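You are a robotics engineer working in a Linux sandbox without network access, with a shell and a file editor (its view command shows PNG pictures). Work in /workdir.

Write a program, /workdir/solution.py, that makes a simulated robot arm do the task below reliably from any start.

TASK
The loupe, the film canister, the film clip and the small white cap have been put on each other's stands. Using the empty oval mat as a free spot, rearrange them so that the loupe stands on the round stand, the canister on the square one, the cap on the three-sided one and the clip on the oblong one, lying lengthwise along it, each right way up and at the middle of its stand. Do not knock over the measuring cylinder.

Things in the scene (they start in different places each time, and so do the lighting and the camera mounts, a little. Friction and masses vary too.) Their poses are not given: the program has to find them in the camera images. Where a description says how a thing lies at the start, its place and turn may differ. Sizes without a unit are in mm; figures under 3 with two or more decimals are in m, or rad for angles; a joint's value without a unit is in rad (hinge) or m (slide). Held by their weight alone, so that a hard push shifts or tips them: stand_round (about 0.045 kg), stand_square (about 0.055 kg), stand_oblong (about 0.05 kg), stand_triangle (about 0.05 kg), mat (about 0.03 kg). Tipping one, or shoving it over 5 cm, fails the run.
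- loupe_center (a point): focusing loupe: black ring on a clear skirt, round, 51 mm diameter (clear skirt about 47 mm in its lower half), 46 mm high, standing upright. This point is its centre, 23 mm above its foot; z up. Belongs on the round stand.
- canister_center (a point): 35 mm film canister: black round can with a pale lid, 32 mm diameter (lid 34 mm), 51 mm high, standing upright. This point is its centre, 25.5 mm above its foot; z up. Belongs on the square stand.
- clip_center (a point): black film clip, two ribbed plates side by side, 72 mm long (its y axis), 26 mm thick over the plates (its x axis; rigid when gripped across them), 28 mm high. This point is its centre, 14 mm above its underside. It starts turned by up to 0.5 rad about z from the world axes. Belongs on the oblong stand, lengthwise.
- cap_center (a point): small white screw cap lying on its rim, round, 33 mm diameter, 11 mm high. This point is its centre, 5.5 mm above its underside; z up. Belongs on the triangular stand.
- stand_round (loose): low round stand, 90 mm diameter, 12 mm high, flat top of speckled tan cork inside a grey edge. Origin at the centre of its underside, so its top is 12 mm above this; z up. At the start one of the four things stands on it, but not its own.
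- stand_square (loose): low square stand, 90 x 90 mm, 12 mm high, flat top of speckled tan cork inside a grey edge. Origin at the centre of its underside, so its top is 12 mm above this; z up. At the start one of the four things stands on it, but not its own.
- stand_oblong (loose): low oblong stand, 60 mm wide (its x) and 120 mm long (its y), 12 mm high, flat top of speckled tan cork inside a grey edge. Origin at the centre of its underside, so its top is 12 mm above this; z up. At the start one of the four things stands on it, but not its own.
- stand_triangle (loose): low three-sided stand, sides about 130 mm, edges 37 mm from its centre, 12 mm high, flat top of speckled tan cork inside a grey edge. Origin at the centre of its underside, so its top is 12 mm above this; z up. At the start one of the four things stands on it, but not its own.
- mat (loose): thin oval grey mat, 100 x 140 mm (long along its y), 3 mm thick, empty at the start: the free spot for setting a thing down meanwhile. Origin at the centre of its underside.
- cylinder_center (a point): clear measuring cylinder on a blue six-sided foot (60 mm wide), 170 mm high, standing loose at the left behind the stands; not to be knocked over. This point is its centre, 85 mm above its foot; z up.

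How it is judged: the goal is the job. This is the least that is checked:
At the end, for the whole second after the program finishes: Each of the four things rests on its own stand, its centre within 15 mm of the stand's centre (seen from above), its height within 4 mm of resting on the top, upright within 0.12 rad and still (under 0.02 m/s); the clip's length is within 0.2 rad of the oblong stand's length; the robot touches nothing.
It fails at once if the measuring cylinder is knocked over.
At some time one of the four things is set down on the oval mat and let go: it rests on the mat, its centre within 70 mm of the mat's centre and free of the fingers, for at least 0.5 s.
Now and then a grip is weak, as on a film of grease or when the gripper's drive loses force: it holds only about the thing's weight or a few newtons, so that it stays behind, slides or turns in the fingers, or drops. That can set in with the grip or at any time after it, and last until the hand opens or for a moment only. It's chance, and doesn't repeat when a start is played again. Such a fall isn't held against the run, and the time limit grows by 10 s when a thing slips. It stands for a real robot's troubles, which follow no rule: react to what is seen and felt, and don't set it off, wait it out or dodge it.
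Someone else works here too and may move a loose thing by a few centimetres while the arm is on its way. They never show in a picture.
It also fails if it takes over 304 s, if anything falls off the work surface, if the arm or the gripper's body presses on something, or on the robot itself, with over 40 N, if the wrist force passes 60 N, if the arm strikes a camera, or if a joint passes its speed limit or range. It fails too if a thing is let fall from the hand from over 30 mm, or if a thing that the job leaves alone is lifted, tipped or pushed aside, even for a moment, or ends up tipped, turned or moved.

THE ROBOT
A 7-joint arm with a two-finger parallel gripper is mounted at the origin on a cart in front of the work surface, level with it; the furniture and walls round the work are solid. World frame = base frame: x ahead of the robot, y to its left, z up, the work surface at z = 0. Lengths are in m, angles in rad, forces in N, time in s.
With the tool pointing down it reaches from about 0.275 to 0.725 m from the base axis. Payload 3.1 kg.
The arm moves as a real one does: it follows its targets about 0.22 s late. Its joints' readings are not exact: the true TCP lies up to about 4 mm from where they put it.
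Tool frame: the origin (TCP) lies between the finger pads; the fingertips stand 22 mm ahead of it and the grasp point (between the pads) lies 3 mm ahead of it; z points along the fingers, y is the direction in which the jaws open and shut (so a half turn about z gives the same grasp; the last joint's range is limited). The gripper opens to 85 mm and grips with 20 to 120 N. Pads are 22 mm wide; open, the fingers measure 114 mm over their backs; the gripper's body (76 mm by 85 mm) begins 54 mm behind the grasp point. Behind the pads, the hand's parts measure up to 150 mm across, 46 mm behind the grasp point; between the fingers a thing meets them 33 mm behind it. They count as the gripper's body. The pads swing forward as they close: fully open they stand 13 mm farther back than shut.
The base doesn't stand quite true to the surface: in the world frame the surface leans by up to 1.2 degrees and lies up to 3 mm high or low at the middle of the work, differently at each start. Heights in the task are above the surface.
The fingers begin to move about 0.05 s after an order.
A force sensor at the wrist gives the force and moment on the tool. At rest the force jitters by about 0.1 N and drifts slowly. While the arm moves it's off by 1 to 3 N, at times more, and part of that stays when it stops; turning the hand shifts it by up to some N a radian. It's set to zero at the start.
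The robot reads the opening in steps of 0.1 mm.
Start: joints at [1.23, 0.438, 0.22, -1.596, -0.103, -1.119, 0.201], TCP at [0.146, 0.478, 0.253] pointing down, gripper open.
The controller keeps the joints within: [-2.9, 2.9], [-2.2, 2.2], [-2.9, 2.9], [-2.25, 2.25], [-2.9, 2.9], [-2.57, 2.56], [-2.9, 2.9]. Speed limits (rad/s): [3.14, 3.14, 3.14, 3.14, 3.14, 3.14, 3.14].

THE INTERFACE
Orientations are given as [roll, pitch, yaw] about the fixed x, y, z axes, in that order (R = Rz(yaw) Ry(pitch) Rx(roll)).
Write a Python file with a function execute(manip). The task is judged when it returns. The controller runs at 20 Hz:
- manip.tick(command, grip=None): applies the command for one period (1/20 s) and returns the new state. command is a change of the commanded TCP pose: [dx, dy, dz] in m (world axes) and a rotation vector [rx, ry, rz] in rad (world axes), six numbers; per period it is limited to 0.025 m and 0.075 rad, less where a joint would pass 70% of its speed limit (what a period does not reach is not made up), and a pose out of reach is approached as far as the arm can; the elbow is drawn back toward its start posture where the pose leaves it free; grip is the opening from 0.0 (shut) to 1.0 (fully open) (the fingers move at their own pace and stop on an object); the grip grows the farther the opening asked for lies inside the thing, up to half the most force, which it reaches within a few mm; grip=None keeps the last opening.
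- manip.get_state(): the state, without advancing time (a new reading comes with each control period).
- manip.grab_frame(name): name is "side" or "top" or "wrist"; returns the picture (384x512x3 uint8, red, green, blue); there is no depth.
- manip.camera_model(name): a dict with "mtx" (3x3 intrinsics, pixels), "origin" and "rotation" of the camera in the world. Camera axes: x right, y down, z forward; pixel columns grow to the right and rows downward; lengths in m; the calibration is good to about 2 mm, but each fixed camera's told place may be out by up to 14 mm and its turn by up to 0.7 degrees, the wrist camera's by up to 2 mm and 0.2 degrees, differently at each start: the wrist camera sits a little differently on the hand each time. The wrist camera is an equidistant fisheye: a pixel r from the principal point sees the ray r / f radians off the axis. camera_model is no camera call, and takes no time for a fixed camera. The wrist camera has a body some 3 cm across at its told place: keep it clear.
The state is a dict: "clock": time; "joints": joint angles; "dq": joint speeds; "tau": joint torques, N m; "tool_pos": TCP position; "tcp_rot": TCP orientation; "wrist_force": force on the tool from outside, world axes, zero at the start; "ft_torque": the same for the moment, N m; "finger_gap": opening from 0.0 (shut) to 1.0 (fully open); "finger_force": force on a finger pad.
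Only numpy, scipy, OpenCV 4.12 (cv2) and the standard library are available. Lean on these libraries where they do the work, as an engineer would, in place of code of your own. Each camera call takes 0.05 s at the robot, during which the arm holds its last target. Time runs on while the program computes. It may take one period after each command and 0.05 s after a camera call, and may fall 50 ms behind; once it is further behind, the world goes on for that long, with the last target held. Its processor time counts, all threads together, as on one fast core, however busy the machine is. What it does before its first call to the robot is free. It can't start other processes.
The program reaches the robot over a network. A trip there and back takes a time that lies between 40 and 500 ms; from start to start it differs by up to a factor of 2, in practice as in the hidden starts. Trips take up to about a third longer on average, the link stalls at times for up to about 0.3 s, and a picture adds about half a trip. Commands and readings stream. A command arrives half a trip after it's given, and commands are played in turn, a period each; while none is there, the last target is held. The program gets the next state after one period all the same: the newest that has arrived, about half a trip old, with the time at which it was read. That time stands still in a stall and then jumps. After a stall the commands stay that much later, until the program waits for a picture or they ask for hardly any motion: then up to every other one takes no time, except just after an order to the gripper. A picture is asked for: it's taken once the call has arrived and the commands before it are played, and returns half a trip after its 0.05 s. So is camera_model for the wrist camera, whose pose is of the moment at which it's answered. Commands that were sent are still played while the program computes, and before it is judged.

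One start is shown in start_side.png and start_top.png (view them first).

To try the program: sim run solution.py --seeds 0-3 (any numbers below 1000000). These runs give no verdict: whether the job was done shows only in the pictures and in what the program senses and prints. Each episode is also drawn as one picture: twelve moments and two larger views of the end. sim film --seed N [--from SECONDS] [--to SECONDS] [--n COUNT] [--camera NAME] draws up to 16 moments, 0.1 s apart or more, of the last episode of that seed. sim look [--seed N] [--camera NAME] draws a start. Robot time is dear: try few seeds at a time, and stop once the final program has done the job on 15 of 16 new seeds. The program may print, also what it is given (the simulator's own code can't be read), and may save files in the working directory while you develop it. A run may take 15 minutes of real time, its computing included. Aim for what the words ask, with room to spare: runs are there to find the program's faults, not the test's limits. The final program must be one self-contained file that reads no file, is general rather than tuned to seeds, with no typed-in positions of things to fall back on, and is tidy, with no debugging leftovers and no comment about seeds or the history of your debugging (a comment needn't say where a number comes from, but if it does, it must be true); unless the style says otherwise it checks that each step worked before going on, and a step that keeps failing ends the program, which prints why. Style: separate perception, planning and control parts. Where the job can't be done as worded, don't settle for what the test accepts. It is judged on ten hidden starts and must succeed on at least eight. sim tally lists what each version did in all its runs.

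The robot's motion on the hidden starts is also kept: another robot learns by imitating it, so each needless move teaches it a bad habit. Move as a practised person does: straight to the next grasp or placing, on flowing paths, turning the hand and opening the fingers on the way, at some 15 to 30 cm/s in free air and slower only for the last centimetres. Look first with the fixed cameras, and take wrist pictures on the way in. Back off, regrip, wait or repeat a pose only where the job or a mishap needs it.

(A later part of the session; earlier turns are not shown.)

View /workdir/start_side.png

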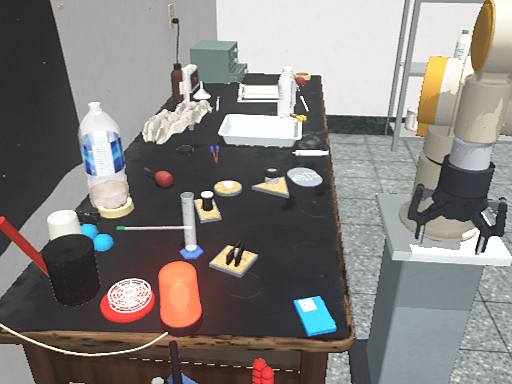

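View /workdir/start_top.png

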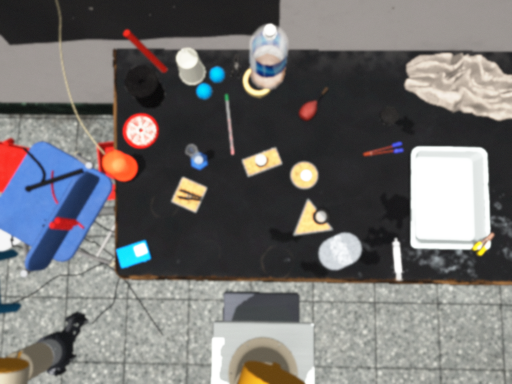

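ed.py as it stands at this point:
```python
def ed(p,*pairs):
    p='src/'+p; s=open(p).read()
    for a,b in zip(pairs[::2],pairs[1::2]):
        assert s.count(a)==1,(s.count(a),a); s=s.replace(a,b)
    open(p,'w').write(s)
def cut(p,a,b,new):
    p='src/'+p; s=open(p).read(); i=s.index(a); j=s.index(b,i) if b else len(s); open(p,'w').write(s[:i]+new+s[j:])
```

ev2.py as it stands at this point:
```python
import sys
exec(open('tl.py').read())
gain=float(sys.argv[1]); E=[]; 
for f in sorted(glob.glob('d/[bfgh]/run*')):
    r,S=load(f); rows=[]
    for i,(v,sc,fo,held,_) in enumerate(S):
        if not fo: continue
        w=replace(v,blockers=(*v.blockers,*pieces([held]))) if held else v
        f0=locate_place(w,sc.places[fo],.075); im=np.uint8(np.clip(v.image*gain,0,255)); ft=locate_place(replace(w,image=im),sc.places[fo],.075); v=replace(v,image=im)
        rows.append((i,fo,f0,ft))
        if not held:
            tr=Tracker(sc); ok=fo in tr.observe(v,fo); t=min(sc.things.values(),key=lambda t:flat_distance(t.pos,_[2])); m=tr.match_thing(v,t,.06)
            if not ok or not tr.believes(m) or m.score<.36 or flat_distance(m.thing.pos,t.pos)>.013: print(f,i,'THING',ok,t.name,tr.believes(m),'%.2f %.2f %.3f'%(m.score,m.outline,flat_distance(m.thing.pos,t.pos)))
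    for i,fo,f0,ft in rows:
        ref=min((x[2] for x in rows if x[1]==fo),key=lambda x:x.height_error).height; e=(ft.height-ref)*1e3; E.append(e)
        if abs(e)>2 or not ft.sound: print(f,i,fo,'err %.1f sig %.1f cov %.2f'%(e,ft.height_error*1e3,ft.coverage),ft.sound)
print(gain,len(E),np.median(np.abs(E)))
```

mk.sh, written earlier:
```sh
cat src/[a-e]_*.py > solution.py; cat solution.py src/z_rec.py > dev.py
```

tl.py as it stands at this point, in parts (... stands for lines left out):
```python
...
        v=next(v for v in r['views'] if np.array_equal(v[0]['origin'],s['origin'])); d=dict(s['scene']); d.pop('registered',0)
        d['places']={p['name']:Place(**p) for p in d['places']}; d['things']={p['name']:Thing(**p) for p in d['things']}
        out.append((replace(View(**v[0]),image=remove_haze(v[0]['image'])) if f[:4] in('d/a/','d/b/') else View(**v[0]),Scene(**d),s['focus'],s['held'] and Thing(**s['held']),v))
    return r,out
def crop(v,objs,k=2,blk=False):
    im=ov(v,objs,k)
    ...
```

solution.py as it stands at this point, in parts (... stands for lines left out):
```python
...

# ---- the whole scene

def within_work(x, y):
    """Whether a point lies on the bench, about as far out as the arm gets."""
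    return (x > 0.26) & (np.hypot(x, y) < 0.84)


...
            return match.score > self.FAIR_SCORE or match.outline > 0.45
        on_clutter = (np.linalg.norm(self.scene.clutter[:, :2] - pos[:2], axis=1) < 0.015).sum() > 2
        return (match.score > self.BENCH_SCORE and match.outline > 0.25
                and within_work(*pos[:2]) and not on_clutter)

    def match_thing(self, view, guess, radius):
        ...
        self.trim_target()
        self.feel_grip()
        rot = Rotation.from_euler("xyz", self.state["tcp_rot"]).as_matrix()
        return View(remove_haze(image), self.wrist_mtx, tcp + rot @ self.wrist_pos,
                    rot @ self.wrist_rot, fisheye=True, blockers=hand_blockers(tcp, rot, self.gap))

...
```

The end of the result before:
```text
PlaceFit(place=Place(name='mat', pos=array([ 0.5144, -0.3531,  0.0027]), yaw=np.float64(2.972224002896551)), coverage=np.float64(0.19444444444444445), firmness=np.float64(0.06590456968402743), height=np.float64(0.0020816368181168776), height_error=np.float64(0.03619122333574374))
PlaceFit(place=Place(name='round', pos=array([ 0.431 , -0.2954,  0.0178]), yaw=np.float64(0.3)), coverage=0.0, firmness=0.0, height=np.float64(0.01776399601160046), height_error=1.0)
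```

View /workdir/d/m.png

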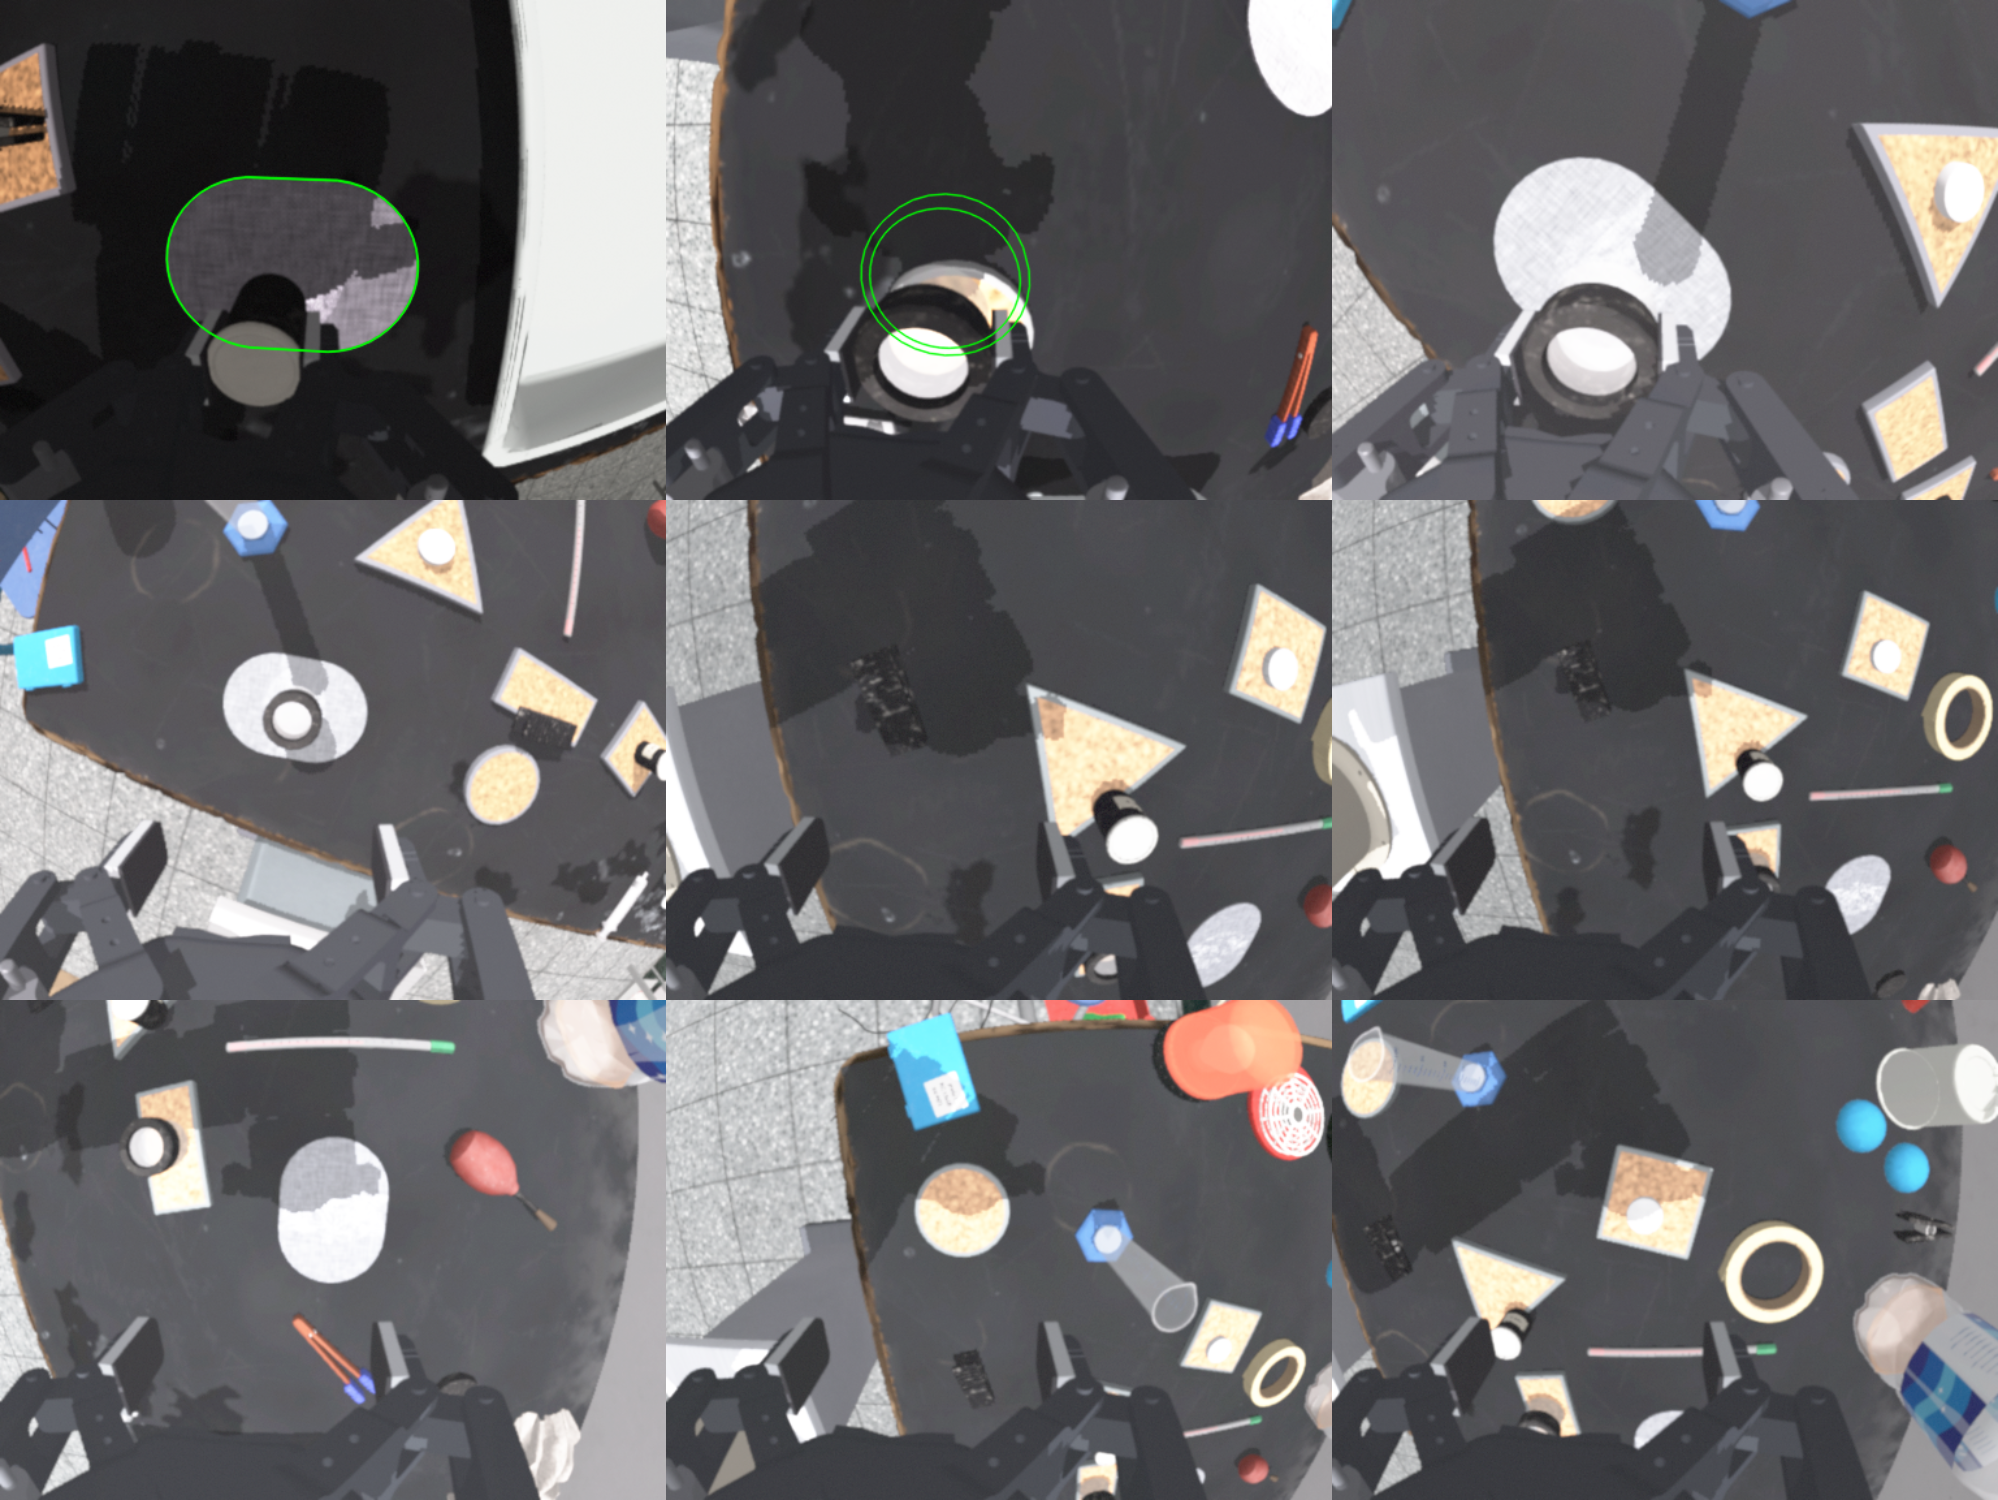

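```bash
cd /workdir; python3 - <<'E'
from ed import *
ed('b_perc.py','''def ramp(''','''def even_exposure(image):
    """Brighten a picture that something white has made the camera underexpose."""
    green = image[::4, ::4, 1]
    bench_level = np.percentile(green[green <= max(110, green.min())], 60)
    return cv2.convertScaleAbs(image, alpha=np.clip(50 / (bench_level + 1), 1, 2.2))


def ramp(''','and within_work(*pos[:2]) and not on_clutter','and within_work(*pos[:2], reach=0.76) and not on_clutter','def within_work(x, y):','def within_work(x, y, reach=0.84):','np.hypot(x, y) < 0.84)','np.hypot(x, y) < reach)')
ed('d_ctrl.py','View(remove_haze(image), self','View(even_exposure(remove_haze(image)), self')
exec(open('tl.py').read())
L=[]
for f in glob.glob('d/[bfi]/run*'):
    for v in pickle.load(open(f,'rb'))['views']:
        if v[0]['fisheye']: g=v[0]['image'][::4,::4,1]; L.append(np.percentile(g[g<110],60))
print(np.percentile(L,[0,1,5,25,50,75,95,100]))
E
sed -i 's/^    return r,out/    for o in out: o[0].image=even_exposure(o[0].image)\n    return r,out/' tl.py; sh mk.sh; OMP_NUM_THREADS=1 python3 ev2.py 1; awk 'length>100' solution.py | wc -l; wc -l solution.py; cat src/d_ctrl.py src/e_job.py
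```

```bash
cd /workdir; head -c 29000 src/b_perc.py
```

```text
[ 28.    34.44  47.    53.    57.    64.    86.   102.  ]
d/b/run_3897440.pkl 1 mat err 3.1 sig 0.8 cov 0.67 True
d/b/run_3897440.pkl 7 mat err 2.9 sig 1.3 cov 0.56 True
d/b/run_4284358.pkl 1 mat err -2.1 sig 0.9 cov 0.62 True
d/b/run_4284358.pkl 7 mat err -2.5 sig 1.0 cov 0.58 True
d/b/run_4284358.pkl 9 round err -2.7 sig 1.5 cov 0.58 True
d/f/run_3750359.pkl 1 mat err -2.3 sig 1.1 cov 0.61 True
d/f/run_3921651.pkl 12 round err -2.3 sig 1.9 cov 0.54 True
d/f/run_4026743.pkl 3 triangle err -2.2 sig 1.4 cov 0.54 True
d/f/run_4290565.pkl 4 triangle err -2.2 sig 1.4 cov 0.61 True
d/f/run_4290565.pkl 10 square err 2.3 sig 0.7 cov 1.00 True
1.0 206 0.07998928768293556
26
1617 solution.py
# ======================================================================================
# Control
# ======================================================================================

ARM_LAG_TICKS = 5            # the arm follows its targets this late
REPLY_TICKS = 32             # time enough for the jaws to move and for the reading to come back
JAW_SPEED = 0.145
SQUEEZE = 0.012              # how far inside a thing the jaws are sent
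FIRM_FORCE, FULL_FORCE = 15.0, 56.0      # on a pad
BUMP_FORCE = 10.0            # at the wrist


class Arm:
    """Streams hand poses and jaw openings to the robot, and reads its sensors."""

    def __init__(self, manip):
        self.manip = manip
        self.fixed_cameras = {name: manip.camera_model(name) for name in ("top", "side")}
        camera = manip.camera_model("wrist")
        self.state = manip.get_state()
        to_tool = Rotation.from_euler("xyz", self.state["tcp_rot"]).inv()
        self.wrist_mtx = camera["mtx"]
        self.wrist_pos = to_tool.apply(camera["origin"] - self.state["tool_pos"])
        self.wrist_rot = (to_tool * Rotation.from_euler("xyz", camera["rotation"])).as_matrix()
        self.pose = np.r_[self.state["tool_pos"], self.state["tcp_rot"][2], 0.0]    # the target
        self.rotation = to_tool.inv()
        self.asked_gap = FULL_GAP
        self.trims = 0
        self.felt_slip = False       # at any time since the jaws last closed
        self.grasp_pose = self.last_held_at = self.firm_gap = None

    @property
    def gap(self):
        return self.state["finger_gap"] * FULL_GAP

    @property
    def force(self):
        return self.state["wrist_force"]

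    def step(self, pose):
        rotation = hand_rotation(pose)
        change = np.r_[pose[:3] - self.pose[:3], (rotation * self.rotation.inv()).as_rotvec()]
        self.state = self.manip.tick(change, self.asked_gap / FULL_GAP)
        self.pose, self.rotation = np.array(pose), rotation
        self.feel_grip()

    def feel_grip(self):
        """Note where a thing was last felt, and any fading of the force or creep of the jaws."""
        if self.state["finger_force"] > 0.2 or self.gap > self.asked_gap + SQUEEZE - 0.005:
            self.last_held_at = self.state["tool_pos"]
        if self.firm_gap is None and self.state["finger_force"] > FULL_FORCE:
            self.firm_gap = self.gap
        self.felt_slip |= self.weak_grip() or abs(self.gap - (self.firm_gap or self.gap)) > 0.0008

    def follow(self, poses, until=lambda: False):
        """Play the poses. Returns True if the condition cut that short."""
        for pose in poses:
            self.step(pose)
            if until():
                return True
        return False

    def hold(self, ticks, until=lambda: False):
        return self.follow([self.pose] * ticks, until)

    def bump_guard(self):
        """A test for a push on the hand that was not there when this was called."""
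        before = self.force.copy()
        return lambda: np.linalg.norm(self.force - before) > BUMP_FORCE

    def lost_grip(self):
        """Whether the jaws have closed as far as asked, which a thing between them would prevent."""
        return self.gap < self.asked_gap + 0.003

    def weak_grip(self):
        return self.state["finger_force"] < FIRM_FORCE

    def grasp(self, descent, width):
        """Go down and close on a thing. Returns the pose in which it was gripped."""
        bumped = self.bump_guard()
        if self.follow(descent, bumped) or self.hold(2, bumped):
            raise Mishap("the hand bumped into something")
        self.grasp_pose = self.pose
        gripped_at = self.close(width)
        if self.weak_grip() and not self.lost_grip():
            gripped_at = self.regrip(width)
        if self.lost_grip():
            raise Mishap("the jaws closed on nothing")
        if self.gap > width + 0.01:
            raise Mishap("the jaws were blocked")
        return np.r_[gripped_at, self.pose[3:]]

    def regrip(self, width):
        """Renew a weak grip on a thing that has hardly left its support."""
        self.follow(plan_line(self.pose, raised(self.grasp_pose, 0.001), APPROACH_SPEED))
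        self.hold(ARM_LAG_TICKS)
        self.open(width, width + 0.015)
        return self.close(width)

    def close(self, width):
        """Close until the grip is felt. Returns where the TCP was as the pads met the thing.

        The pads swing forward as they squeeze, so the hand eases up just as they meet the thing,
        which they would otherwise press down.
        """
        closing_ticks = (self.asked_gap - width) / JAW_SPEED / PERIOD + 2
        self.asked_gap = width - SQUEEZE
        self.hold(max(0, round(closing_ticks) - ARM_LAG_TICKS))
        self.follow([raised(self.pose, 0.0018), raised(self.pose, 0.0035)])
        met_at = self.state["tool_pos"]
        for _ in range(REPLY_TICKS):
            self.hold(1)
            met_at = min(self.state["tool_pos"], met_at, key=lambda pos: pos[2])
            if not self.weak_grip() or self.lost_grip():
                break
        self.felt_slip, self.firm_gap = False, None
        return met_at

    def open(self, width, gap):
        """Open until the thing is free. Returns whether it had been in the hand until then."""
        self.asked_gap, was_held = min(gap, FULL_GAP), True
        for _ in range(2 * REPLY_TICKS):
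            self.hold(1)
            was_held &= self.gap > width - SQUEEZE + 0.003
            if self.gap > width + 0.006:
                return was_held
        raise JobFailed("the gripper does not open")

    def release(self, descent, width, gap):
        """Go down and let go. Returns whether the thing was held all the way and met nothing."""
        bumped = self.bump_guard()
        stopped = self.follow(descent, lambda: bumped() or self.lost_grip())
        self.hold(0 if stopped else ARM_LAG_TICKS)
        return self.open(width, gap) and not stopped

    def trim_target(self):
        """Commands are changes only, so the target's true value is learnt from where the arm rests."""
        if np.abs(self.state["dq"]).max() < 0.06:
            error = self.state["tool_pos"] - self.pose[:3]
            self.trims = 1 if np.linalg.norm(error) > 0.005 else self.trims + 1
            self.pose[:3] += error / self.trims
            if self.trims == 1:
                self.rotation = Rotation.from_euler("xyz", self.state["tcp_rot"])

    def fixed_view(self, name):
        camera = self.fixed_cameras[name]
        return View(self.manip.grab_frame(name), camera["mtx"], camera["origin"],
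                    Rotation.from_euler("xyz", camera["rotation"]).as_matrix())

    def wrist_view(self):
        """A wrist picture, taken as soon as the arm has caught up with its target."""
        self.hold(ARM_LAG_TICKS + 2)
        image = self.manip.grab_frame("wrist")
        self.state = self.manip.get_state()
        tcp = self.state["tool_pos"]
        self.trim_target()
        self.feel_grip()
        rot = Rotation.from_euler("xyz", self.state["tcp_rot"]).as_matrix()
        return View(even_exposure(remove_haze(image)), self.wrist_mtx, tcp + rot @ self.wrist_pos,
                    rot @ self.wrist_rot, fisheye=True, blockers=hand_blockers(tcp, rot, self.gap))


# ======================================================================================
# The job
# ======================================================================================

MAX_TRIES = 5                # for one move
MAX_MOVES = 14
TIME_LIMIT = 285.0           # no new try is begun after this
RELEASE_GAP = 0.0015         # left under a thing, so that it is not pressed onto its stand


class Job:
    def __init__(self, manip):
        self.arm = Arm(manip)
        self.scene = survey(self.arm.fixed_view("top"), self.arm.fixed_view("side"))
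        self.tracker = Tracker(self.scene)
        self.unsure = {"cap", "canister"}       # two white discs from above, until one is seen close
        self.fallen = set()

    def run(self):
        for _ in range(MAX_MOVES):
            moves = plan_moves(self.scene, self.arm.pose) or self.final_check()
            if not moves:
                return
            self.move(moves)
        raise JobFailed("the things do not stay on their stands")

    def move(self, moves):
        """Make the first of the moves, finding the thing again after each mishap."""
        name, goal = moves[0]
        for attempt in range(MAX_TRIES):
            if self.arm.state["clock"] > TIME_LIMIT:
                raise JobFailed("time has run out")
            try:
                grip = self.pick(moves, LOOK_HEIGHTS[attempt % 2])
                if grip:
                    self.put(grip, moves)
                return
            except Mishap as mishap:
                print(f"{name}: {mishap}")
                self.find_again(name)
                thing, place = self.scene.things[name], self.scene.places[goal]
                if goal == "mat" and thing.upright and place.depth_inside(thing.pos) > 0.025:
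                    return
                if goal != "mat" and is_home(thing, self.scene):
                    return
        raise JobFailed(f"the {name} could not be moved to the {goal} place in {MAX_TRIES} tries")

    def travel(self, goal, gap):
        """Move the empty hand, setting the jaws on the way."""
        arm = self.arm
        path = plan_transit(self.scene, arm.pose, goal, max(arm.asked_gap, gap))
        arm.follow(path[:len(path) // 2])
        arm.asked_gap = gap
        arm.follow(path[len(path) // 2:])

    # ---- picking up

    def pick(self, moves, look_height):
        """Grip the first move's thing. Returns None if a close look calls for a new plan."""
        arm, scene, name = self.arm, self.scene, moves[0][0]
        for _ in range(3):
            thing = scene.things[name]
            grasp = choose_pose(scene, moves, arm.pose[3])
            self.travel(np.r_[thing.pos[:2], thing.underside + look_height, grasp[3], 0.0],
                        open_gap(scene, thing))
            view = arm.wrist_view()
            match = self.look_at(view, name)
            if name in self.unsure and self.swap_if_mistaken(view, match):
                return None
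            half_hidden = match.in_view < 0.8 and match.score > Tracker.FAIR_SCORE
            if not (half_hidden or self.tracker.believes(match)):
                raise Mishap("it is not where it was")
            thing = scene.things[name] = match.thing
            if not half_hidden and flat_distance(thing.pos, arm.pose) < 0.045:
                break
        else:
            raise Mishap("there is no clear view of it")
        if moves[0][1] != "mat" and is_home(thing, scene):
            return None

        grasp = nearest_pose(grasp_options(thing, arm.pose[3]), grasp)
        if name in self.fallen or is_blocked(scene, grasp, thing):
            grasp = choose_pose(scene, moves, arm.pose[3])
        if is_blocked(scene, grasp, thing):
            raise Mishap("there is no room for the hand")
        arm.asked_gap = open_gap(scene, thing)
        if np.abs(grasp - arm.pose)[3:].max() > 0.35:
            self.travel(raised(grasp, 0.06), arm.asked_gap)
        grasp = raised(grasp, min(scene.height_doubt(grasp), thing.shape.overlap / 5))
        descent = plan_descent(arm.pose, grasp, thing.shape.overlap + 0.004)
        gripped_at = arm.grasp(descent, thing.shape.width)
        return Grip.between(gripped_at, scene.things.pop(name))

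    def look_at(self, view, name):
        scene = self.scene
        place = scene.place_under(scene.things[name].pos)
        self.tracker.observe(view, place and place.name)
        if name in self.fallen:
            return self.tracker.match_any_way_up(view, scene.things[name], 0.03)
        return self.tracker.match_thing(view, scene.things[name], 0.06)

    def swap_if_mistaken(self, view, match):
        """Exchange the cap and the canister in the scene if the other one fits the picture better."""
        things, name = self.scene.things, match.thing.name
        other, = self.unsure - {name}
        self.unsure = set()
        feet = {n: np.r_[things[n].pos[:2], things[n].underside] for n in (name, other)}
        swapped = {**things, name: standing(name, feet[other]), other: standing(other, feet[name])}
        rival = Tracker(replace(self.scene, things=swapped)).match_thing(view, swapped[other], 0.04)
        mistaken = rival.evidence > match.evidence and rival.score > Tracker.SURE_SCORE
        if mistaken:
            things.update(swapped)
        return mistaken

    # ---- setting down

    def carry(self, grip, goal):
        """Move the held thing. A grip that fades as the lift begins is renewed on the spot."""
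        arm, shape = self.arm, THINGS[grip.name]

        def fades_early():
            lift = np.linalg.norm(arm.pose[:3] - arm.grasp_pose[:3])
            return arm.weak_grip() and lift < min(shape.overlap - 0.003, 0.022)

        for may_regrip in (True, True, False):
            path = plan_transit(self.scene, arm.pose, goal, arm.gap, grip)
            for index, pose in enumerate(path):
                arm.step(pose)
                if arm.lost_grip():
                    arm.follow(plan_stop(path[index:]))
                    self.lose(grip, "it slipped out of the hand")
                if may_regrip and fades_early():
                    print(f"{grip.name}: the grip feels weak")
                    arm.regrip(arm.asked_gap + SQUEEZE)
                    break
            else:
                return

    def lose(self, grip, reason):
        """Expect the thing below where it was last felt, and give up this try."""
        thing = grip.thing_at(np.r_[self.arm.last_held_at, self.arm.pose[3:]])
        self.scene.things[grip.name] = replace(thing, rot=turn(thing.yaw))
        self.scene.settle()
        raise Mishap(reason)

    def put(self, grip, moves):
        arm, scene, goal = self.arm, self.scene, moves[0][1]
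        width = arm.asked_gap + SQUEEZE
        if abs(arm.pose[4]) > 0.2:
            arm.follow(plan_line(arm.pose, raised(arm.pose, 0.05), APPROACH_SPEED))
        for height in CARRY_HEIGHT + np.array([0.0, 0.05, 0.11]):
            release = choose_pose(scene, moves, arm.pose[3], grip)
            self.carry(grip, np.r_[raised(release, height + 0.02 * abs(release[4]))[:4], 0.0])
            view = arm.wrist_view()
            if arm.lost_grip():
                self.lose(grip, "it slipped out of the hand")
            pose = np.r_[arm.state["tool_pos"], arm.pose[3:]]
            held = grip.thing_at(pose)
            if goal in self.tracker.observe(view, goal, held):
                break
        else:
            raise JobFailed(f"the {goal} place cannot be found")

        seen = self.tracker.match_held(view, held, hand_rotation(pose).apply([0, 1, 0]),
                                       arm.felt_slip)
        shifted = seen.score < Tracker.FAIR_SCORE or seen.thing.underside < held.underside - 0.001
        if shifted:
            print(f"{grip.name}: it may have shifted in the hand")
        if seen.score > Tracker.FAIR_SCORE:
            grip = Grip.between(pose, seen.thing)
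        options = release_options(grip, scene.places[goal], arm.pose[3])
        room = RELEASE_GAP * (2.5 if shifted or arm.felt_slip else 1) + scene.height_doubt(release)
        release = raised(nearest_pose(options, release), room)
        if abs(release[4]) > 0.2:
            self.carry(grip, raised(release, 0.045))
        set_down = arm.release(plan_descent(arm.pose, release, 0.01), width, width + JAW_ROOM)
        if not set_down:
            self.lose(grip, "it was not set down cleanly")
        scene.things[grip.name] = grip.thing_at(release)
        scene.settle()
        if abs(release[4]) > 0.2:
            arm.follow(plan_line(arm.pose, raised(arm.pose, 0.06), APPROACH_SPEED))
        self.fallen.discard(grip.name)
        if shifted or abs(release[4]) > 0.2:
            self.find_again(grip.name)      # after trouble, see that it really stands there

    # ---- checks and recovery

    def find_again(self, name):
        """Look for a thing: first where it should be, then all over the work."""
        arm, scene = self.arm, self.scene
        thing = scene.things[name]
        self.fallen.add(name)
        if arm.asked_gap < thing.shape.width and not arm.lost_grip():
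            arm.open(thing.shape.width, thing.shape.width + JAW_ROOM / 2)
        spots = [(thing.pos, 0.14), (thing.pos, 0.24)]
        for place in scene.places.values():
            if all(flat_distance(place.pos, point) > 0.12 for point, _ in spots):
                spots.append((place.pos, 0.24))
        for point, height in spots:
            self.travel(look_pose(scene, point, height, arm.pose[3]), FULL_GAP)
            view = arm.wrist_view()
            del scene.things[name]
            self.tracker.observe(view)
            match = self.tracker.match_fallen(view, thing)
            scene.things[name] = match.thing if match else thing
            if match:
                return
        raise JobFailed(f"the {name} cannot be found")

    def final_check(self):
        """Lift the hand clear and see that all is in place. Returns the moves still needed."""
        arm, scene = self.arm, self.scene
        if arm.pose[2] < 0.12:
            self.travel(np.r_[arm.pose[:2], 0.16, arm.pose[3], 0.0], arm.asked_gap)
        view = arm.wrist_view()
        below = scene.place_under(arm.pose[:3])
        stands = self.tracker.observe(view, below and below.name)
        doubted = {name for name, thing in scene.things.items() if thing.shape.home not in stands
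                   or refine_thing(view, scene, thing).score < Tracker.SURE_SCORE}
        seen_amiss = {name for name in doubted if THINGS[name].home in stands}
        for camera in ("top", "side"):
            if doubted:
                view = arm.fixed_view(camera)
                verdicts = {name: looks_home(view, scene, name) for name in doubted}
                doubted -= {name for name, home in verdicts.items() if home}
                seen_amiss |= {name for name, home in verdicts.items() if home is not None}
        for name in sorted(doubted & seen_amiss):
            print(f"{name}: it does not look in place")
            self.find_again(name)
        return plan_moves(scene, arm.pose)


def execute(manip):
    try:
        Job(manip).run()
        print("Done: each thing is on its own stand.")
    except JobFailed as failure:
        print(f"Stopped: {failure}.")
```

```text
# ======================================================================================
# Perception
# ======================================================================================

@dataclass
class View:
    """A picture and the camera that took it."""
    image: np.ndarray
    mtx: np.ndarray
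    origin: np.ndarray
    rot: np.ndarray
    fisheye: bool = False
    blockers: tuple = ()         # convex pieces of the robot that hide the scene

    def project(self, points):
        rays = (points - self.origin) @ self.rot
        if self.fisheye:
            off_axis = np.hypot(rays[..., 0], rays[..., 1]) + 1e-9
            scale = np.arctan2(off_axis, rays[..., 2]) / off_axis
        else:
            scale = 1 / rays[..., 2]
        return rays[..., :2] * scale[..., None] * self.mtx[0, 0] + self.mtx[:2, 2]

    def in_frame(self, pixels):
        height, width = self.image.shape[:2]
        u, v = pixels[..., 0], pixels[..., 1]
        return (u > 1) & (u < width - 2) & (v > 1) & (v < height - 2)

    def pixel_size(self, point):
        return np.linalg.norm(point - self.origin) / self.mtx[0, 0]


def remove_haze(image):
    """Take out the glow that bright areas spread; the dark bench shows how strong it is."""
    light = cv2.LUT(image, np.float32(np.linspace(0, 1, 256) ** 2.2))
    small = cv2.resize(light, None, fx=0.25, fy=0.25, interpolation=cv2.INTER_AREA)
    glow = cv2.GaussianBlur(small, (0, 0), 6)
    bench = cv2.erode(np.uint8((small < [0.28, 0.15, 0.17]).all(axis=2)), np.ones((5, 5))) > 0
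    for channel in range(3):        # going by slopes, which the even tone of a shadow leaves alone
        seen, expected = [np.array(np.gradient(a[..., channel]))[:, bench] for a in (small, glow)]
        steepness = (expected ** 2).sum(axis=0)
        steep = steepness > 0.008 ** 2
        ratios = (seen * expected).sum(axis=0)[steep] / steepness[steep]
        glow[..., channel] *= np.clip(np.median(ratios), 0, 0.3) if len(ratios) > 30 else 0
    glow = cv2.resize(glow, image.shape[1::-1]) * (1 - light * light * light)   # white stays white
    light = np.maximum(light - glow, 0.25 * light)
    return np.uint8(255 * cv2.pow(light, 1 / 2.2) + 0.5)


def even_exposure(image):
    """Brighten a picture that something white has made the camera underexpose."""
    green = image[::4, ::4, 1]
    bench_level = np.percentile(green[green <= max(110, green.min())], 60)
    return cv2.convertScaleAbs(image, alpha=np.clip(50 / (bench_level + 1), 1, 2.2))


def ramp(values, middle, half_width):
    return np.clip(0.5 + (values - middle) / (2 * half_width), 0, 1).astype(np.float32)


class Canvas:
    """A square of a level plane, on which solids are drawn as a camera sees them."""

    def __init__(self, view, centre, half_size, step):
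        self.view, self.centre, self.step = view, np.asarray(centre, float), step
        self.half = int(np.ceil(half_size / step))
        self.size = 2 * self.half + 1

    def cells(self, points):
        """(column, row) at which the rays to the points cross the plane."""
        origin = self.view.origin
        rays = points - origin
        stretch = (origin[2] - self.centre[2]) / np.maximum(-rays[..., 2:], 0.01)
        return (origin[:2] + rays[..., :2] * stretch - self.centre[:2]) / self.step + self.half

    def draw(self, solids, blank):
        labels = np.full((self.size, self.size), blank, np.uint8)
        for colour, corners in solids:
            hull = cv2.convexHull(np.int32(np.round(16 * self.cells(corners))))
            cv2.fillConvexPoly(labels, hull, colour, shift=4)
        return labels


class Patch(Canvas):
    """A part of a picture laid out on a level plane, its pixels sorted by colour."""

    def __init__(self, view, centre, half_size, step):
        super().__init__(view, centre, half_size, step)
        x, y = np.meshgrid(*[(np.arange(self.size) - self.half) * step] * 2)
        self.points = np.dstack([x, y, 0 * x]) + self.centre
        pixels = np.float32(view.project(self.points))
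        self.rgb = np.float32(cv2.remap(view.image, pixels, None, cv2.INTER_LINEAR))
        self.visible = view.in_frame(pixels)
        self.hide(view.blockers)

        red, green, blue = cv2.split(self.rgb)
        self.brightness = np.maximum(red, green)
        span = 2 * int(0.008 / step) + 1
        glare = cv2.blur(cv2.blur(ramp(self.brightness, 215, 25), (span, span)), (span, span))
        dark_level = np.clip(1.45 * np.median(view.image[::8, ::8, 1]), 65, 88)
        if view.fisheye:
            dark_level = dark_level + 55 * glare        # bright areas blur into their neighbours
        lit = ramp(self.brightness, dark_level, 12)
        self.light = ramp(self.brightness, dark_level + 25, 15)

        # Cork is known by its yellowness, against what overexposure can have left of that.
        self.warmth = (red + green) / 2 - blue
        expected = (np.minimum(1.7 * blue, 255) + np.minimum(1.35 * blue, 255)) / 2 - blue
        self.corkiness = np.minimum(self.warmth / (expected + 6), 1.0)
        cork = lit * ramp(self.corkiness, 0.45, 0.15)
        self.shows = {DARK: 1 - lit, PALE: lit - cork, CORK: cork}

    def hide(self, pieces):
        self.visible &= self.draw([(HIDDEN, corners) for corners in pieces], DARK) != HIDDEN

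    def cover(self, points, radius):
        """Hide the neighbourhood of each point."""
        mask = np.uint8(self.visible)
        for column, row in np.round(self.cells(points)).astype(int).tolist():
            cv2.circle(mask, (column, row), round(radius / self.step), 0, -1)
        self.visible = mask > 0

    def peak(self, scores):
        """Best value of a map of template scores, and where it lies in the world."""
        _, best, _, cell = cv2.minMaxLoc(scores)
        return best, self.centre + np.r_[np.array(cell) - len(scores) // 2, 0] * self.step


# ---- stands and mat

def edge_template(outline, yaw, step):
    """Rewards a colour just inside the outline and penalises it just outside."""
    half, band = int(0.085 / step), 0.0075 / step
    inside = np.zeros((2 * half + 1,) * 2, np.uint8)
    corners = outline @ turn(yaw)[:2, :2].T / step + half
    cv2.fillConvexPoly(inside, np.int32(np.round(16 * corners)), 1, shift=4)
    inner, outer = [(mask > 0) & (cv2.distanceTransform(mask, cv2.DIST_L2, 3) <= band)
                    for mask in (inside, 1 - inside)]
    return np.float32(inner / inner.sum() - outer / outer.sum())


def search_place(patch, name, by_rim=False):
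    """Roughly the best-matching pose of a stand or the mat in the patch, with its score."""
    shape = PLACES[name]
    outline, face = shape.face, patch.shows[shape.colour]
    if by_rim:
        outline, face = shape.outline, patch.light
    elif shape.colour == CORK and not patch.view.fisheye:   # from afar the rim blurs into the cork
        outline, face = shape.outline, cv2.dilate(face, np.ones((5, 5))) * (1 - patch.shows[DARK])
    face = np.where(patch.visible, face, np.float32(0.3))
    found = []
    for yaw in np.arange(0, shape.symmetry or 0.1, np.pi / 18):
        template = edge_template(outline, yaw, patch.step)
        score, pos = patch.peak(cv2.matchTemplate(face, template, cv2.TM_CCORR))
        found.append((score, Place(name, pos, yaw)))
    return max(found, key=lambda item: item[0])


def edge_points(outline):
    """Points every few millimetres along an outline, and its outward normals there."""
    points, normals = [], []
    for start, end in zip(outline, np.roll(outline, -1, axis=0)):
        along = end - start
        length = np.linalg.norm(along)
        for distance in np.arange(0.005, length - 0.004, 0.003) if length > 0.02 else [length / 2]:
            points.append([*(start + along * distance / length), 0])
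            normals.append([along[1] / length, -along[0] / length, 0])
    return np.array(points), np.array(normals)


FACE_EDGES = {name: edge_points(shape.face) for name, shape in PLACES.items()}
RIM_EDGES = {name: edge_points(shape.outline) for name, shape in PLACES.items()}


@dataclass
class PlaceFit:
    place: Place
    coverage: float          # share of the edge that was found
    firmness: float          # how well that share pins the position in its worst direction
    height: float            # of the top, going by its apparent size
    height_error: float

    @property
    def sound(self):
        return self.coverage > 0.25 and self.firmness > 0.05


def fit_place(view, guess, by_rim):
    """Fit the edge of the top face, or the outer rim, from a guess a few millimetres out."""
    shape, pixel = guess.shape, view.pixel_size(guess.pos)
    patch = Patch(view, guess.pos, 0.092, max(0.0008, pixel / 2))
    by_cork = shape.colour == CORK and not by_rim
    if by_cork:
        contrast, colour = patch.warmth, patch.shows[CORK]
    else:
        contrast, colour = patch.brightness, 1.25 * np.log(patch.brightness.clip(50, 200))
    layers = np.dstack([contrast, colour, np.float32(patch.visible), patch.brightness])
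    model, normals = (RIM_EDGES if by_rim else FACE_EDGES)[guess.name]
    rot = turn(guess.yaw)
    offsets = np.linspace(-1, 1, 29) * (0.005 + 2 * pixel)

    def sample(outward):
        points = (model[:, None] + outward[..., None] * normals[:, None]) @ rot.T + guess.pos
        cells = np.float32(patch.cells(points))
        return cv2.remap(layers, cells, None, cv2.INTER_LINEAR).transpose(2, 0, 1)

    contrast, colour, visible, _ = sample(offsets)

    # Each edge point lies where the colour ends, at the centre of the fall in contrast there.
    span = int(np.ceil(1.8 * pixel / (offsets[1] - offsets[0])))
    ending = colour[:, :-2 * span] - colour[:, 2 * span:]
    first = np.argmax(ending * (contrast[:, :-2 * span] - contrast[:, 2 * span:]).clip(0), axis=1)
    rows, window = np.arange(len(model))[:, None], first[:, None] + np.arange(2 * span + 1)
    fall = (-np.diff(contrast[rows, window])).clip(1e-6) ** 2
    shift = (fall * (offsets[window[:, 1:]] + offsets[window[:, :-1]]) / 2).sum(1) / fall.sum(1)
    good = (ending[rows[:, 0], first] > 0.55) & (visible[rows, window].min(axis=1) > 0.99)
    if by_cork:
        # The cork's true edge, unlike a shadow's, has the rim, the wall and then the bench beyond it.
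        ray = (view.origin - guess.pos) @ rot - model
        wall = shape.height * (ray * normals).sum(axis=1).clip(0) / ray[:, 2]
        on_rim, beyond = sample(np.c_[shift + 0.002, shift + 0.006 + wall + 1.5 * pixel])[3].T
        good &= beyond < 0.8 * on_rim
    if good.sum() < 10:
        return PlaceFit(guess, 0.0, 0.0, guess.pos[2], 1.0)

    # Shift, turn and change of size, all small, are linear in the edge points' displacements.
    model, normals, shift = model[good], normals[good], shift[good]
    design = np.c_[normals[:, :2], np.cross(model, normals)[:, 2] * (shape.symmetry > 0),
                   (model * normals).sum(axis=1)]
    design = np.vstack([design, np.diag([0.02, 0.02, 0.001, 0.003])])
    shift = np.r_[shift, np.zeros(4)]

    def solve(matrix, start):
        return least_squares(lambda x: (matrix @ x - shift) / pixel, start,
                             jac=lambda x: matrix / pixel, loss="cauchy", f_scale=0.4,
                             x_scale="jac", max_nfev=20)

    plain = np.linalg.lstsq(design, shift, rcond=None)[0]
    rigid = solve(design[:, :3], plain[:3])
    free = min(solve(design, plain), solve(design, np.r_[rigid.x, 0]), key=lambda fit: fit.cost)
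    agree = np.abs(free.fun[:-4]) < 0.8
    used = design[np.r_[agree, [True] * 4]]
    depth = view.origin[2] - guess.pos[2]
    error = pixel * depth * np.hypot(0.5 * np.sqrt(np.linalg.inv(used.T @ used)[3, 3]), 3.0)
    error += 0.01 * by_rim      # the side walls add to the rim's apparent size
    dx, dy, dyaw = free.x[:3] if error < 0.001 else rigid.x
    spread = normals[agree, :2].T @ normals[agree, :2] / len(good)
    return PlaceFit(Place(guess.name, guess.pos + rot @ [dx, dy, 0], guess.yaw + dyaw),
                    agree.sum() / len(good), np.linalg.eigvalsh(spread)[0],
                    view.origin[2] - depth / (1 + free.x[3]), 0.8 * error * (len(good) / max(agree.sum(), 1)) ** 2)


def locate_place(view, guess, radius, by_rim=False):
    """Find a stand or the mat within the radius of where it is believed to be."""
    fit = fit_place(view, guess, by_rim)
    if fit.coverage < 0.7:
        _, rough = search_place(Patch(view, guess.pos, 0.085 + radius, 0.0025), guess.name, by_rim)
        fit = max(fit, fit_place(view, rough, by_rim), key=lambda f: f.coverage + f.firmness)
    return fit_place(view, fit.place, by_rim) if fit.coverage else fit


# ---- things

@dataclass
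class Match:
    thing: Thing
    evidence: float          # how much of the picture it explains, as an area
    score: float             # the same as a share of what a perfect match would explain
    outline: float           # how much of its edges is there, whatever the colours
    in_view: float           # share of the thing that nothing hides


def edge_directions(values, blur):
    """Gradient size per cell, and cos and sin of twice its angle (the same for both signs)."""
    smooth = cv2.GaussianBlur(values, (0, 0), blur)
    size, angle = cv2.cartToPolar(cv2.Sobel(smooth, -1, 1, 0) / 8, cv2.Sobel(smooth, -1, 0, 1) / 8)
    return size, np.dstack([np.cos(2 * angle), np.sin(2 * angle)])


class ThingFinder:
    """Scores poses of a thing by the colours and edges it explains that the bare scene does not."""

    EDGE_WORTH = 0.003       # an edge in the right place counts like a strip of colour this wide

    def __init__(self, view, scene, guess, radius, step):
        self.guess = guess
        slant = flat_distance(view.origin, guess.pos) / (view.origin[2] - guess.pos[2])
        extent = 1.25 * (max(guess.shape.radius, guess.shape.height * 0.6)
                         + slant * guess.shape.height / 2) + 2 * step
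        self.stencil = Canvas(view, guess.pos, extent, step)
        self.patch = patch = Patch(view, guess.pos, extent + radius, step)
        self.blur = max(0.0008 / step, 0.6)
        patch.hide([other.pos + 1.25 * (np.vstack(pieces([other])) - other.pos)
                    for other in scene.things.values() if other.name != guess.name])
        self.behind = patch.draw([s for place in scene.places.values() for s in place.solids()], DARK)
        self.border = self.near_change(self.behind == DARK, 0.005 + 0.008 * slant)
        self.gains = np.float32(np.dstack([*self.colour_gains(), self.edge_gains()]))

    def near_change(self, labels, distance):
        kernel = np.ones((2 * round(distance / self.patch.step) + 1,) * 2)
        return cv2.morphologyEx(np.uint8(labels), cv2.MORPH_GRADIENT, kernel) > 0

    def colour_gains(self):
        """What each cell gains by being covered with a black part, and with a pale one."""
        patch, behind, shows = self.patch, self.behind, self.patch.shows
        explained = np.choose(behind, [1 - patch.light, shows[PALE], shows[CORK]])
        dark = 1.2 * shows[DARK] - 0.2 - explained
        pale = 1.2 * shows[PALE] * patch.light - 0.2 - explained
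        on_cork = (behind == CORK) & patch.visible
        cork_level = np.percentile(patch.brightness[on_cork], 70) + 1 if on_cork.any() else 255
        dimming = 1 - patch.brightness / cork_level
        if not patch.view.fisheye:      # from afar thin black parts blur into the cork and dim it
            dark = np.clip(2.5 * dimming - np.where(on_cork, 0.4, 1.2), -1, 1)
            return np.where(behind == DARK, -0.3 * patch.light, dark), pale

        pale = np.maximum(pale, 1.2 * ramp(patch.rgb[..., 2], 225, 10) - 1)     # too bright to tell

        # Under gloss or glare a black part is still dimmer than the cork or mat round it.
        # At a place's border darkness means little, for the stands' own walls may be dark.
        dim = ramp(dimming, 0.5, 0.06) * (1 - 0.5 * shows[CORK])
        dark = np.where(on_cork, np.maximum(dark, 2 * dim - 1), dark)
        kernel = np.ones((2 * int(0.011 / patch.step) + 1,) * 2)
        surround = cv2.morphologyEx(patch.brightness, cv2.MORPH_CLOSE, kernel) + 1
        dark = np.maximum(dark, 1.6 * ramp(1 - patch.brightness / surround, 0.24, 0.12) - 1)
        dark = np.where(self.border, np.minimum(dark, 0.2), dark)

        # On the dark bench a thing shows only as a departure from the even tone round it.
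        tone = cv2.medianBlur(np.uint8(patch.brightness), 2 * int(0.018 / patch.step) + 1)
        departure = (patch.brightness - tone) / (tone + 15.0) * ~self.border
        on_bench = 0.45 * ramp(np.abs(departure), 0.12, 0.08) - 0.1 - 0.6 * patch.light
        pale_on_bench = np.maximum(pale, 2 * ramp(departure, 0.5, 0.25) - 1 - 2 * shows[CORK])
        if self.guess.name == "canister":       # its pale label may face the camera
            dark = np.where(behind == PALE, np.maximum(dark, -0.3), dark)
            on_bench += 0.5 * patch.light
        if self.guess.name == "clip":           # its small bright spring is the surest sign of it
            pale_on_bench *= 2
        return np.where(behind == DARK, on_bench, dark), np.where(behind == DARK, pale_on_bench, pale)

    def edge_gains(self):
        patch = self.patch
        tones = patch.rgb[..., 2] if self.guess.name == "cap" else patch.brightness
        size, direction = edge_directions(np.log(tones + 15), self.blur)
        width = np.hypot(self.blur, 0.8 * patch.view.pixel_size(self.guess.pos) / patch.step)
        size *= np.where(self.behind == PALE, 2.0, 1.0)     # white on the mat makes a faint edge
        known = self.near_change(self.behind, 0.002)
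        return direction * (ramp(2.5 * width * size, 0.2, 0.17) * (1 - 0.7 * known))[..., None]

    def match(self, rot):
        """The best position for one orientation."""
        patch, thing = self.patch, replace(self.guess, rot=rot)
        ray = thing.pos - patch.view.origin
        far_first = sorted(thing.solids(), key=lambda solid: -solid[1].mean(axis=0) @ ray)
        labels = self.stencil.draw(far_first, HIDDEN)
        dark, pale = np.float32(labels == DARK), np.float32(labels == PALE)
        size, direction = edge_directions(pale - dark, self.blur)
        size *= self.EDGE_WORTH / patch.step * patch.view.fisheye
        template = np.dstack([dark, pale, direction * size[..., None]])
        scores = cv2.matchTemplate(self.gains * patch.visible[..., None], template, cv2.TM_CCORR)
        total, thing.pos = patch.peak(scores)

        column, row = cv2.minMaxLoc(scores)[3]
        window = np.s_[row:row + len(labels), column:column + len(labels)]
        covered, visible = labels != HIDDEN, patch.visible[window]
        faint = (labels == self.behind[window]) | (labels == DARK) & self.border[window]
        contrast = np.where(faint, 0.15 * dark, 1.0)
        perfect = (covered * contrast + size) * (0.3 + 0.7 * visible)
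        edges = (self.gains[window][..., 2:] * template[..., 2:])[visible].sum()
        return Match(thing, total * patch.step ** 2, total / max(perfect.sum(), 0.2 * covered.sum()),
                     edges / (size.sum() + 1e-9), visible[covered].mean())

    def best(self, yaws):
        """The best match over turns about the vertical, which a round thing has no need of."""
        if self.guess.upright and self.guess.name != "clip":
            yaws = [0.0]
        return max((self.match(turn(yaw) @ self.guess.rot) for yaw in yaws),
                   key=lambda match: match.evidence)


def pieces(things):
    return [corners for thing in things for _, corners in thing.solids()]


def search_thing(view, scene, guess, radius):
    """Rough match within the radius of the guess, turned any way about the vertical."""
    return ThingFinder(view, scene, guess, radius, 0.002).best(np.arange(24) * np.pi / 12)


def refine_thing(view, scene, guess):
    """Exact match near the guess, resting on whatever is under it."""
    nearest = max(scene.places.values(), key=lambda place: place.depth_inside(guess.pos))
    guess = on_ray(view, guess, nearest.pos[2] - guess.underside)
    guess = on_ray(view, guess, scene.floor(guess.pos) - guess.underside)
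    return ThingFinder(view, scene, guess, 0.005, 0.0008).best(np.linspace(-0.16, 0.16, 9))


def resting_poses(name, foot):
    """The ways a thing that has fallen may have come to rest: standing, or on its side."""
    lying = Thing(name, foot, turn(0, np.pi / 2))
    lying.pos = foot + UP * (foot[2] - lying.underside)
    return [standing(name, foot)] + ([lying] if name in ("canister", "loupe") else [])


def on_ray(view, item, rise):
    """The thing or place moved along its line of sight until it lies higher by the rise."""
    ray = item.pos - view.origin
    return replace(item, pos=item.pos + ray * rise / ray[2])


def standing(name, foot):
    return Thing(name, foot + UP * THINGS[name].height / 2, np.eye(3))


def find_cylinder(view, centre, half_size):
    """The measuring cylinder's blue foot, or None if it is not in full view."""
    patch = Patch(view, centre, half_size, 0.002)
    red, green, blue = cv2.split(patch.rgb)
    mask = (blue > 70) & (blue > 1.45 * red) & (green < 0.8 * blue) & (green > 1.2 * red)
    mask &= green - red < 0.42 * blue
    mask = cv2.morphologyEx(np.uint8(mask & patch.visible), cv2.MORPH_CLOSE, np.ones((5, 5)))
    found = []
    for contour in cv2.findContours(mask, cv2.RETR_EXTERNAL, cv2.CHAIN_APPROX_SIMPLE)[0]:
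        (column, row), radius = cv2.minEnclosingCircle(contour)
        misfit = abs(radius * patch.step - CYLINDER_FOOT_RADIUS)
        if misfit < 0.007 and cv2.contourArea(cv2.convexHull(contour)) > 2.0 * radius ** 2:
            found.append((misfit, patch.points[round(row), round(column)]))
    return min(found, key=lambda item: item[0])[1] if found else None


# ---- the whole scene

def within_work(x, y, reach=0.84):
    """Whether a point lies on the bench, about as far out as the arm gets."""
    return (x > 0.26) & (np.hypot(x, y) < reach)


def survey(top, side):
    """The scene as the two fixed cameras show it."""
    middle = np.array([0.5, 0.0, 0.01])
    patch = Patch(top, middle, 0.46, 0.003)
    x, y = patch.points[..., 0], patch.points[..., 1]
    patch.visible &= within_work(x, y)
    scene = Scene({})
    found = {name: search_place(patch, name) for name in PLACES}
    while found:
        name = max(found, key=lambda n: found[n][0])
        score, place = found.pop(name)
        if scene.place_under(place.pos):
            found[name] = search_place(patch, name)
            continue
        if score < 0.3:
            raise JobFailed(f"the top camera does not show the {name} place")
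        place.pos[2] = place.shape.height
        scene.places[name] = place
        patch.visible &= np.hypot(x - place.pos[0], y - place.pos[1]) > 0.065

    scene.cylinder = find_cylinder(top, middle + [0, 0.25, 0], 0.26)    # the left half of the work
    if scene.cylinder is None:
        raise JobFailed("the top camera does not show the measuring cylinder")

    # The two cameras' errors differ, so the side view gets stand positions of its own.
    from_side = Scene({name: search_place(Patch(side, scene.places[name].pos, 0.15, 0.002), name)[1]
                       for name in STANDS})
    names, scores, candidates = list(THINGS), np.full((4, 4), -9.0), {}
    for (i, name), (j, stand) in itertools.product(enumerate(names), enumerate(STANDS)):
        if stand != THINGS[name].home:
            centre = scene.places[stand].pos
            above = search_thing(top, scene, standing(name, centre), 0.035)
            candidates[i, j] = thing = above.thing
            while scene.places[stand].depth_inside(thing.pos) < 0.005:
                thing.pos[:2] += 0.1 * (centre - thing.pos)[:2]
            shifted = replace(thing, pos=thing.pos - centre + from_side.places[stand].pos)
            aslant = ThingFinder(side, from_side, shifted, 0.008, 0.002).match(thing.rot)
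            scores[i, j] = above.evidence + 0.5 * aslant.evidence
    for i, j in zip(*linear_sum_assignment(-scores)):
        scene.things[names[i]] = candidates[i, j]

    patch.cover(np.array([thing.pos for thing in scene.things.values()]), 0.035)
    patch.cover(np.linspace(scene.cylinder, scene.cylinder + UP * CYLINDER_HEIGHT, 5), 0.036)
    lit = cv2.dilate(np.uint8((patch.rgb.max(axis=2) > 95) & patch.visible), np.ones((3, 3))) > 0
    scene.clutter = np.array([point for point in patch.points[::3, ::3][lit[::3, ::3]] if all(
        place.depth_inside(point) < -0.015 for place in scene.places.values())]).reshape(-1, 3)
    return scene


def looks_home(view, scene, name):
    """Whether a fixed camera shows the thing mid-stand; None if the stand is hidden from it."""
    home = scene.places[THINGS[name].home]
    score, stand = search_place(Patch(view, home.pos, 0.16, 0.002), home.name)
    if score < 0.5:
        return None
    middle, anywhere = [search_thing(view, Scene({home.name: stand}), standing(name, stand.pos), radius)
                        for radius in (0.008, 0.04)]
    return middle.score > 0.1 and middle.evidence > 0.8 * anywhere.evidence


def hand_blockers(tcp, rot, gap):
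    """The pads, knuckles and palm as convex pieces, for masking them out of wrist pictures."""
    tip, inner = fingertip_reach(gap), gap / 2
    blocks = [prism(rectangle(0.017, 0.045), -0.09, -0.058)]
    for side in (-1, 1):
        blocks.append(prism(rectangle(0.012, 0.009) + [0, side * (inner + 0.009)], tip - 0.04, tip))
        blocks.append(prism(rectangle(0.013, 0.02) + [0, side * (inner + 0.018)], -0.07, tip - 0.04))
    return tuple(block @ rot.T + tcp for block in blocks)


class Tracker:
    """Keeps the scene up to date from wrist pictures."""

    FAIR_SCORE, BENCH_SCORE, SURE_SCORE = 0.3, 0.36, 0.45

    def __init__(self, scene):
        self.scene = scene

    def observe(self, view, focus=None, held=None):
        """Update the places, and the things on those other than the focus. Returns those found."""
        scene = self.scene
        if held:
            view = replace(view, blockers=(*view.blockers, *pieces([held])))
        found, before = set(), {name: replace(place) for name, place in scene.places.items()}
        for name in sorted(scene.places, key=lambda n: n != focus):
            place = scene.places[name]
            if name == focus or view.in_frame(view.project(place.pos)):
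                fit = locate_place(view, place, 0.075)
                if name == focus and not fit.sound:     # strong light can wash the cork out
                    fit = locate_place(view, place, 0.075, by_rim=True)
                if fit.sound and (name == focus or fit.coverage > 0.6):
                    self.accept_place(view, fit, name == focus)
                    found.add(name)
        if focus in found:
            if not scene.seen_close:
                self.correct_top_camera(before, found, focus)
            scene.seen_close.add(focus)
        if view.in_frame(view.project(scene.cylinder)):
            foot = find_cylinder(view, scene.cylinder, 0.1)
            scene.cylinder = scene.cylinder if foot is None else foot
        for name in found - {focus}:
            for thing in scene.things_on(name):
                match = self.match_thing(view, thing, 0.04)
                if match.score > self.SURE_SCORE and match.in_view > 0.95:
                    scene.things[thing.name] = match.thing
            # A slanting view overrules an earlier close one only if the place has clearly moved.
            if name in scene.seen_close and flat_distance(before[name].pos,
                                                          scene.places[name].pos) < 0.012:
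                scene.move_place(before[name])
        return found

    def accept_place(self, view, fit, close):
        scene, place = self.scene, fit.place
        if close:
            x, y, z = on_ray(view, place, fit.height - place.pos[2]).pos
            scene.levels.append((x, y, z - place.shape.height, fit.height_error))
        place = on_ray(view, place, scene.surface(place.pos) + place.shape.height - place.pos[2])
        scene.move_place(place)

    def correct_top_camera(self, before, found, focus):
        """The first close look shows the top camera's error; take it out of all that was not seen."""
        scene = self.scene
        error = np.median([scene.places[name].pos - before[name].pos
                           for name in found - {focus} or found], axis=0) * [1, 1, 0]
        scene.cylinder, scene.clutter = scene.cylinder + error, scene.clutter + error
        for name in set(scene.places) - found:
            scene.move_place(replace(before[name], pos=before[name].pos + error))

    def believes(self, match):
        """Shadows and clutter can pass for a thing, so off the places a match must be better."""
        pos = match.thing.pos
        if match.in_view < 0.6:
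            return False
        if self.scene.place_under(pos) and match.thing.upright:
            return match.sco
```

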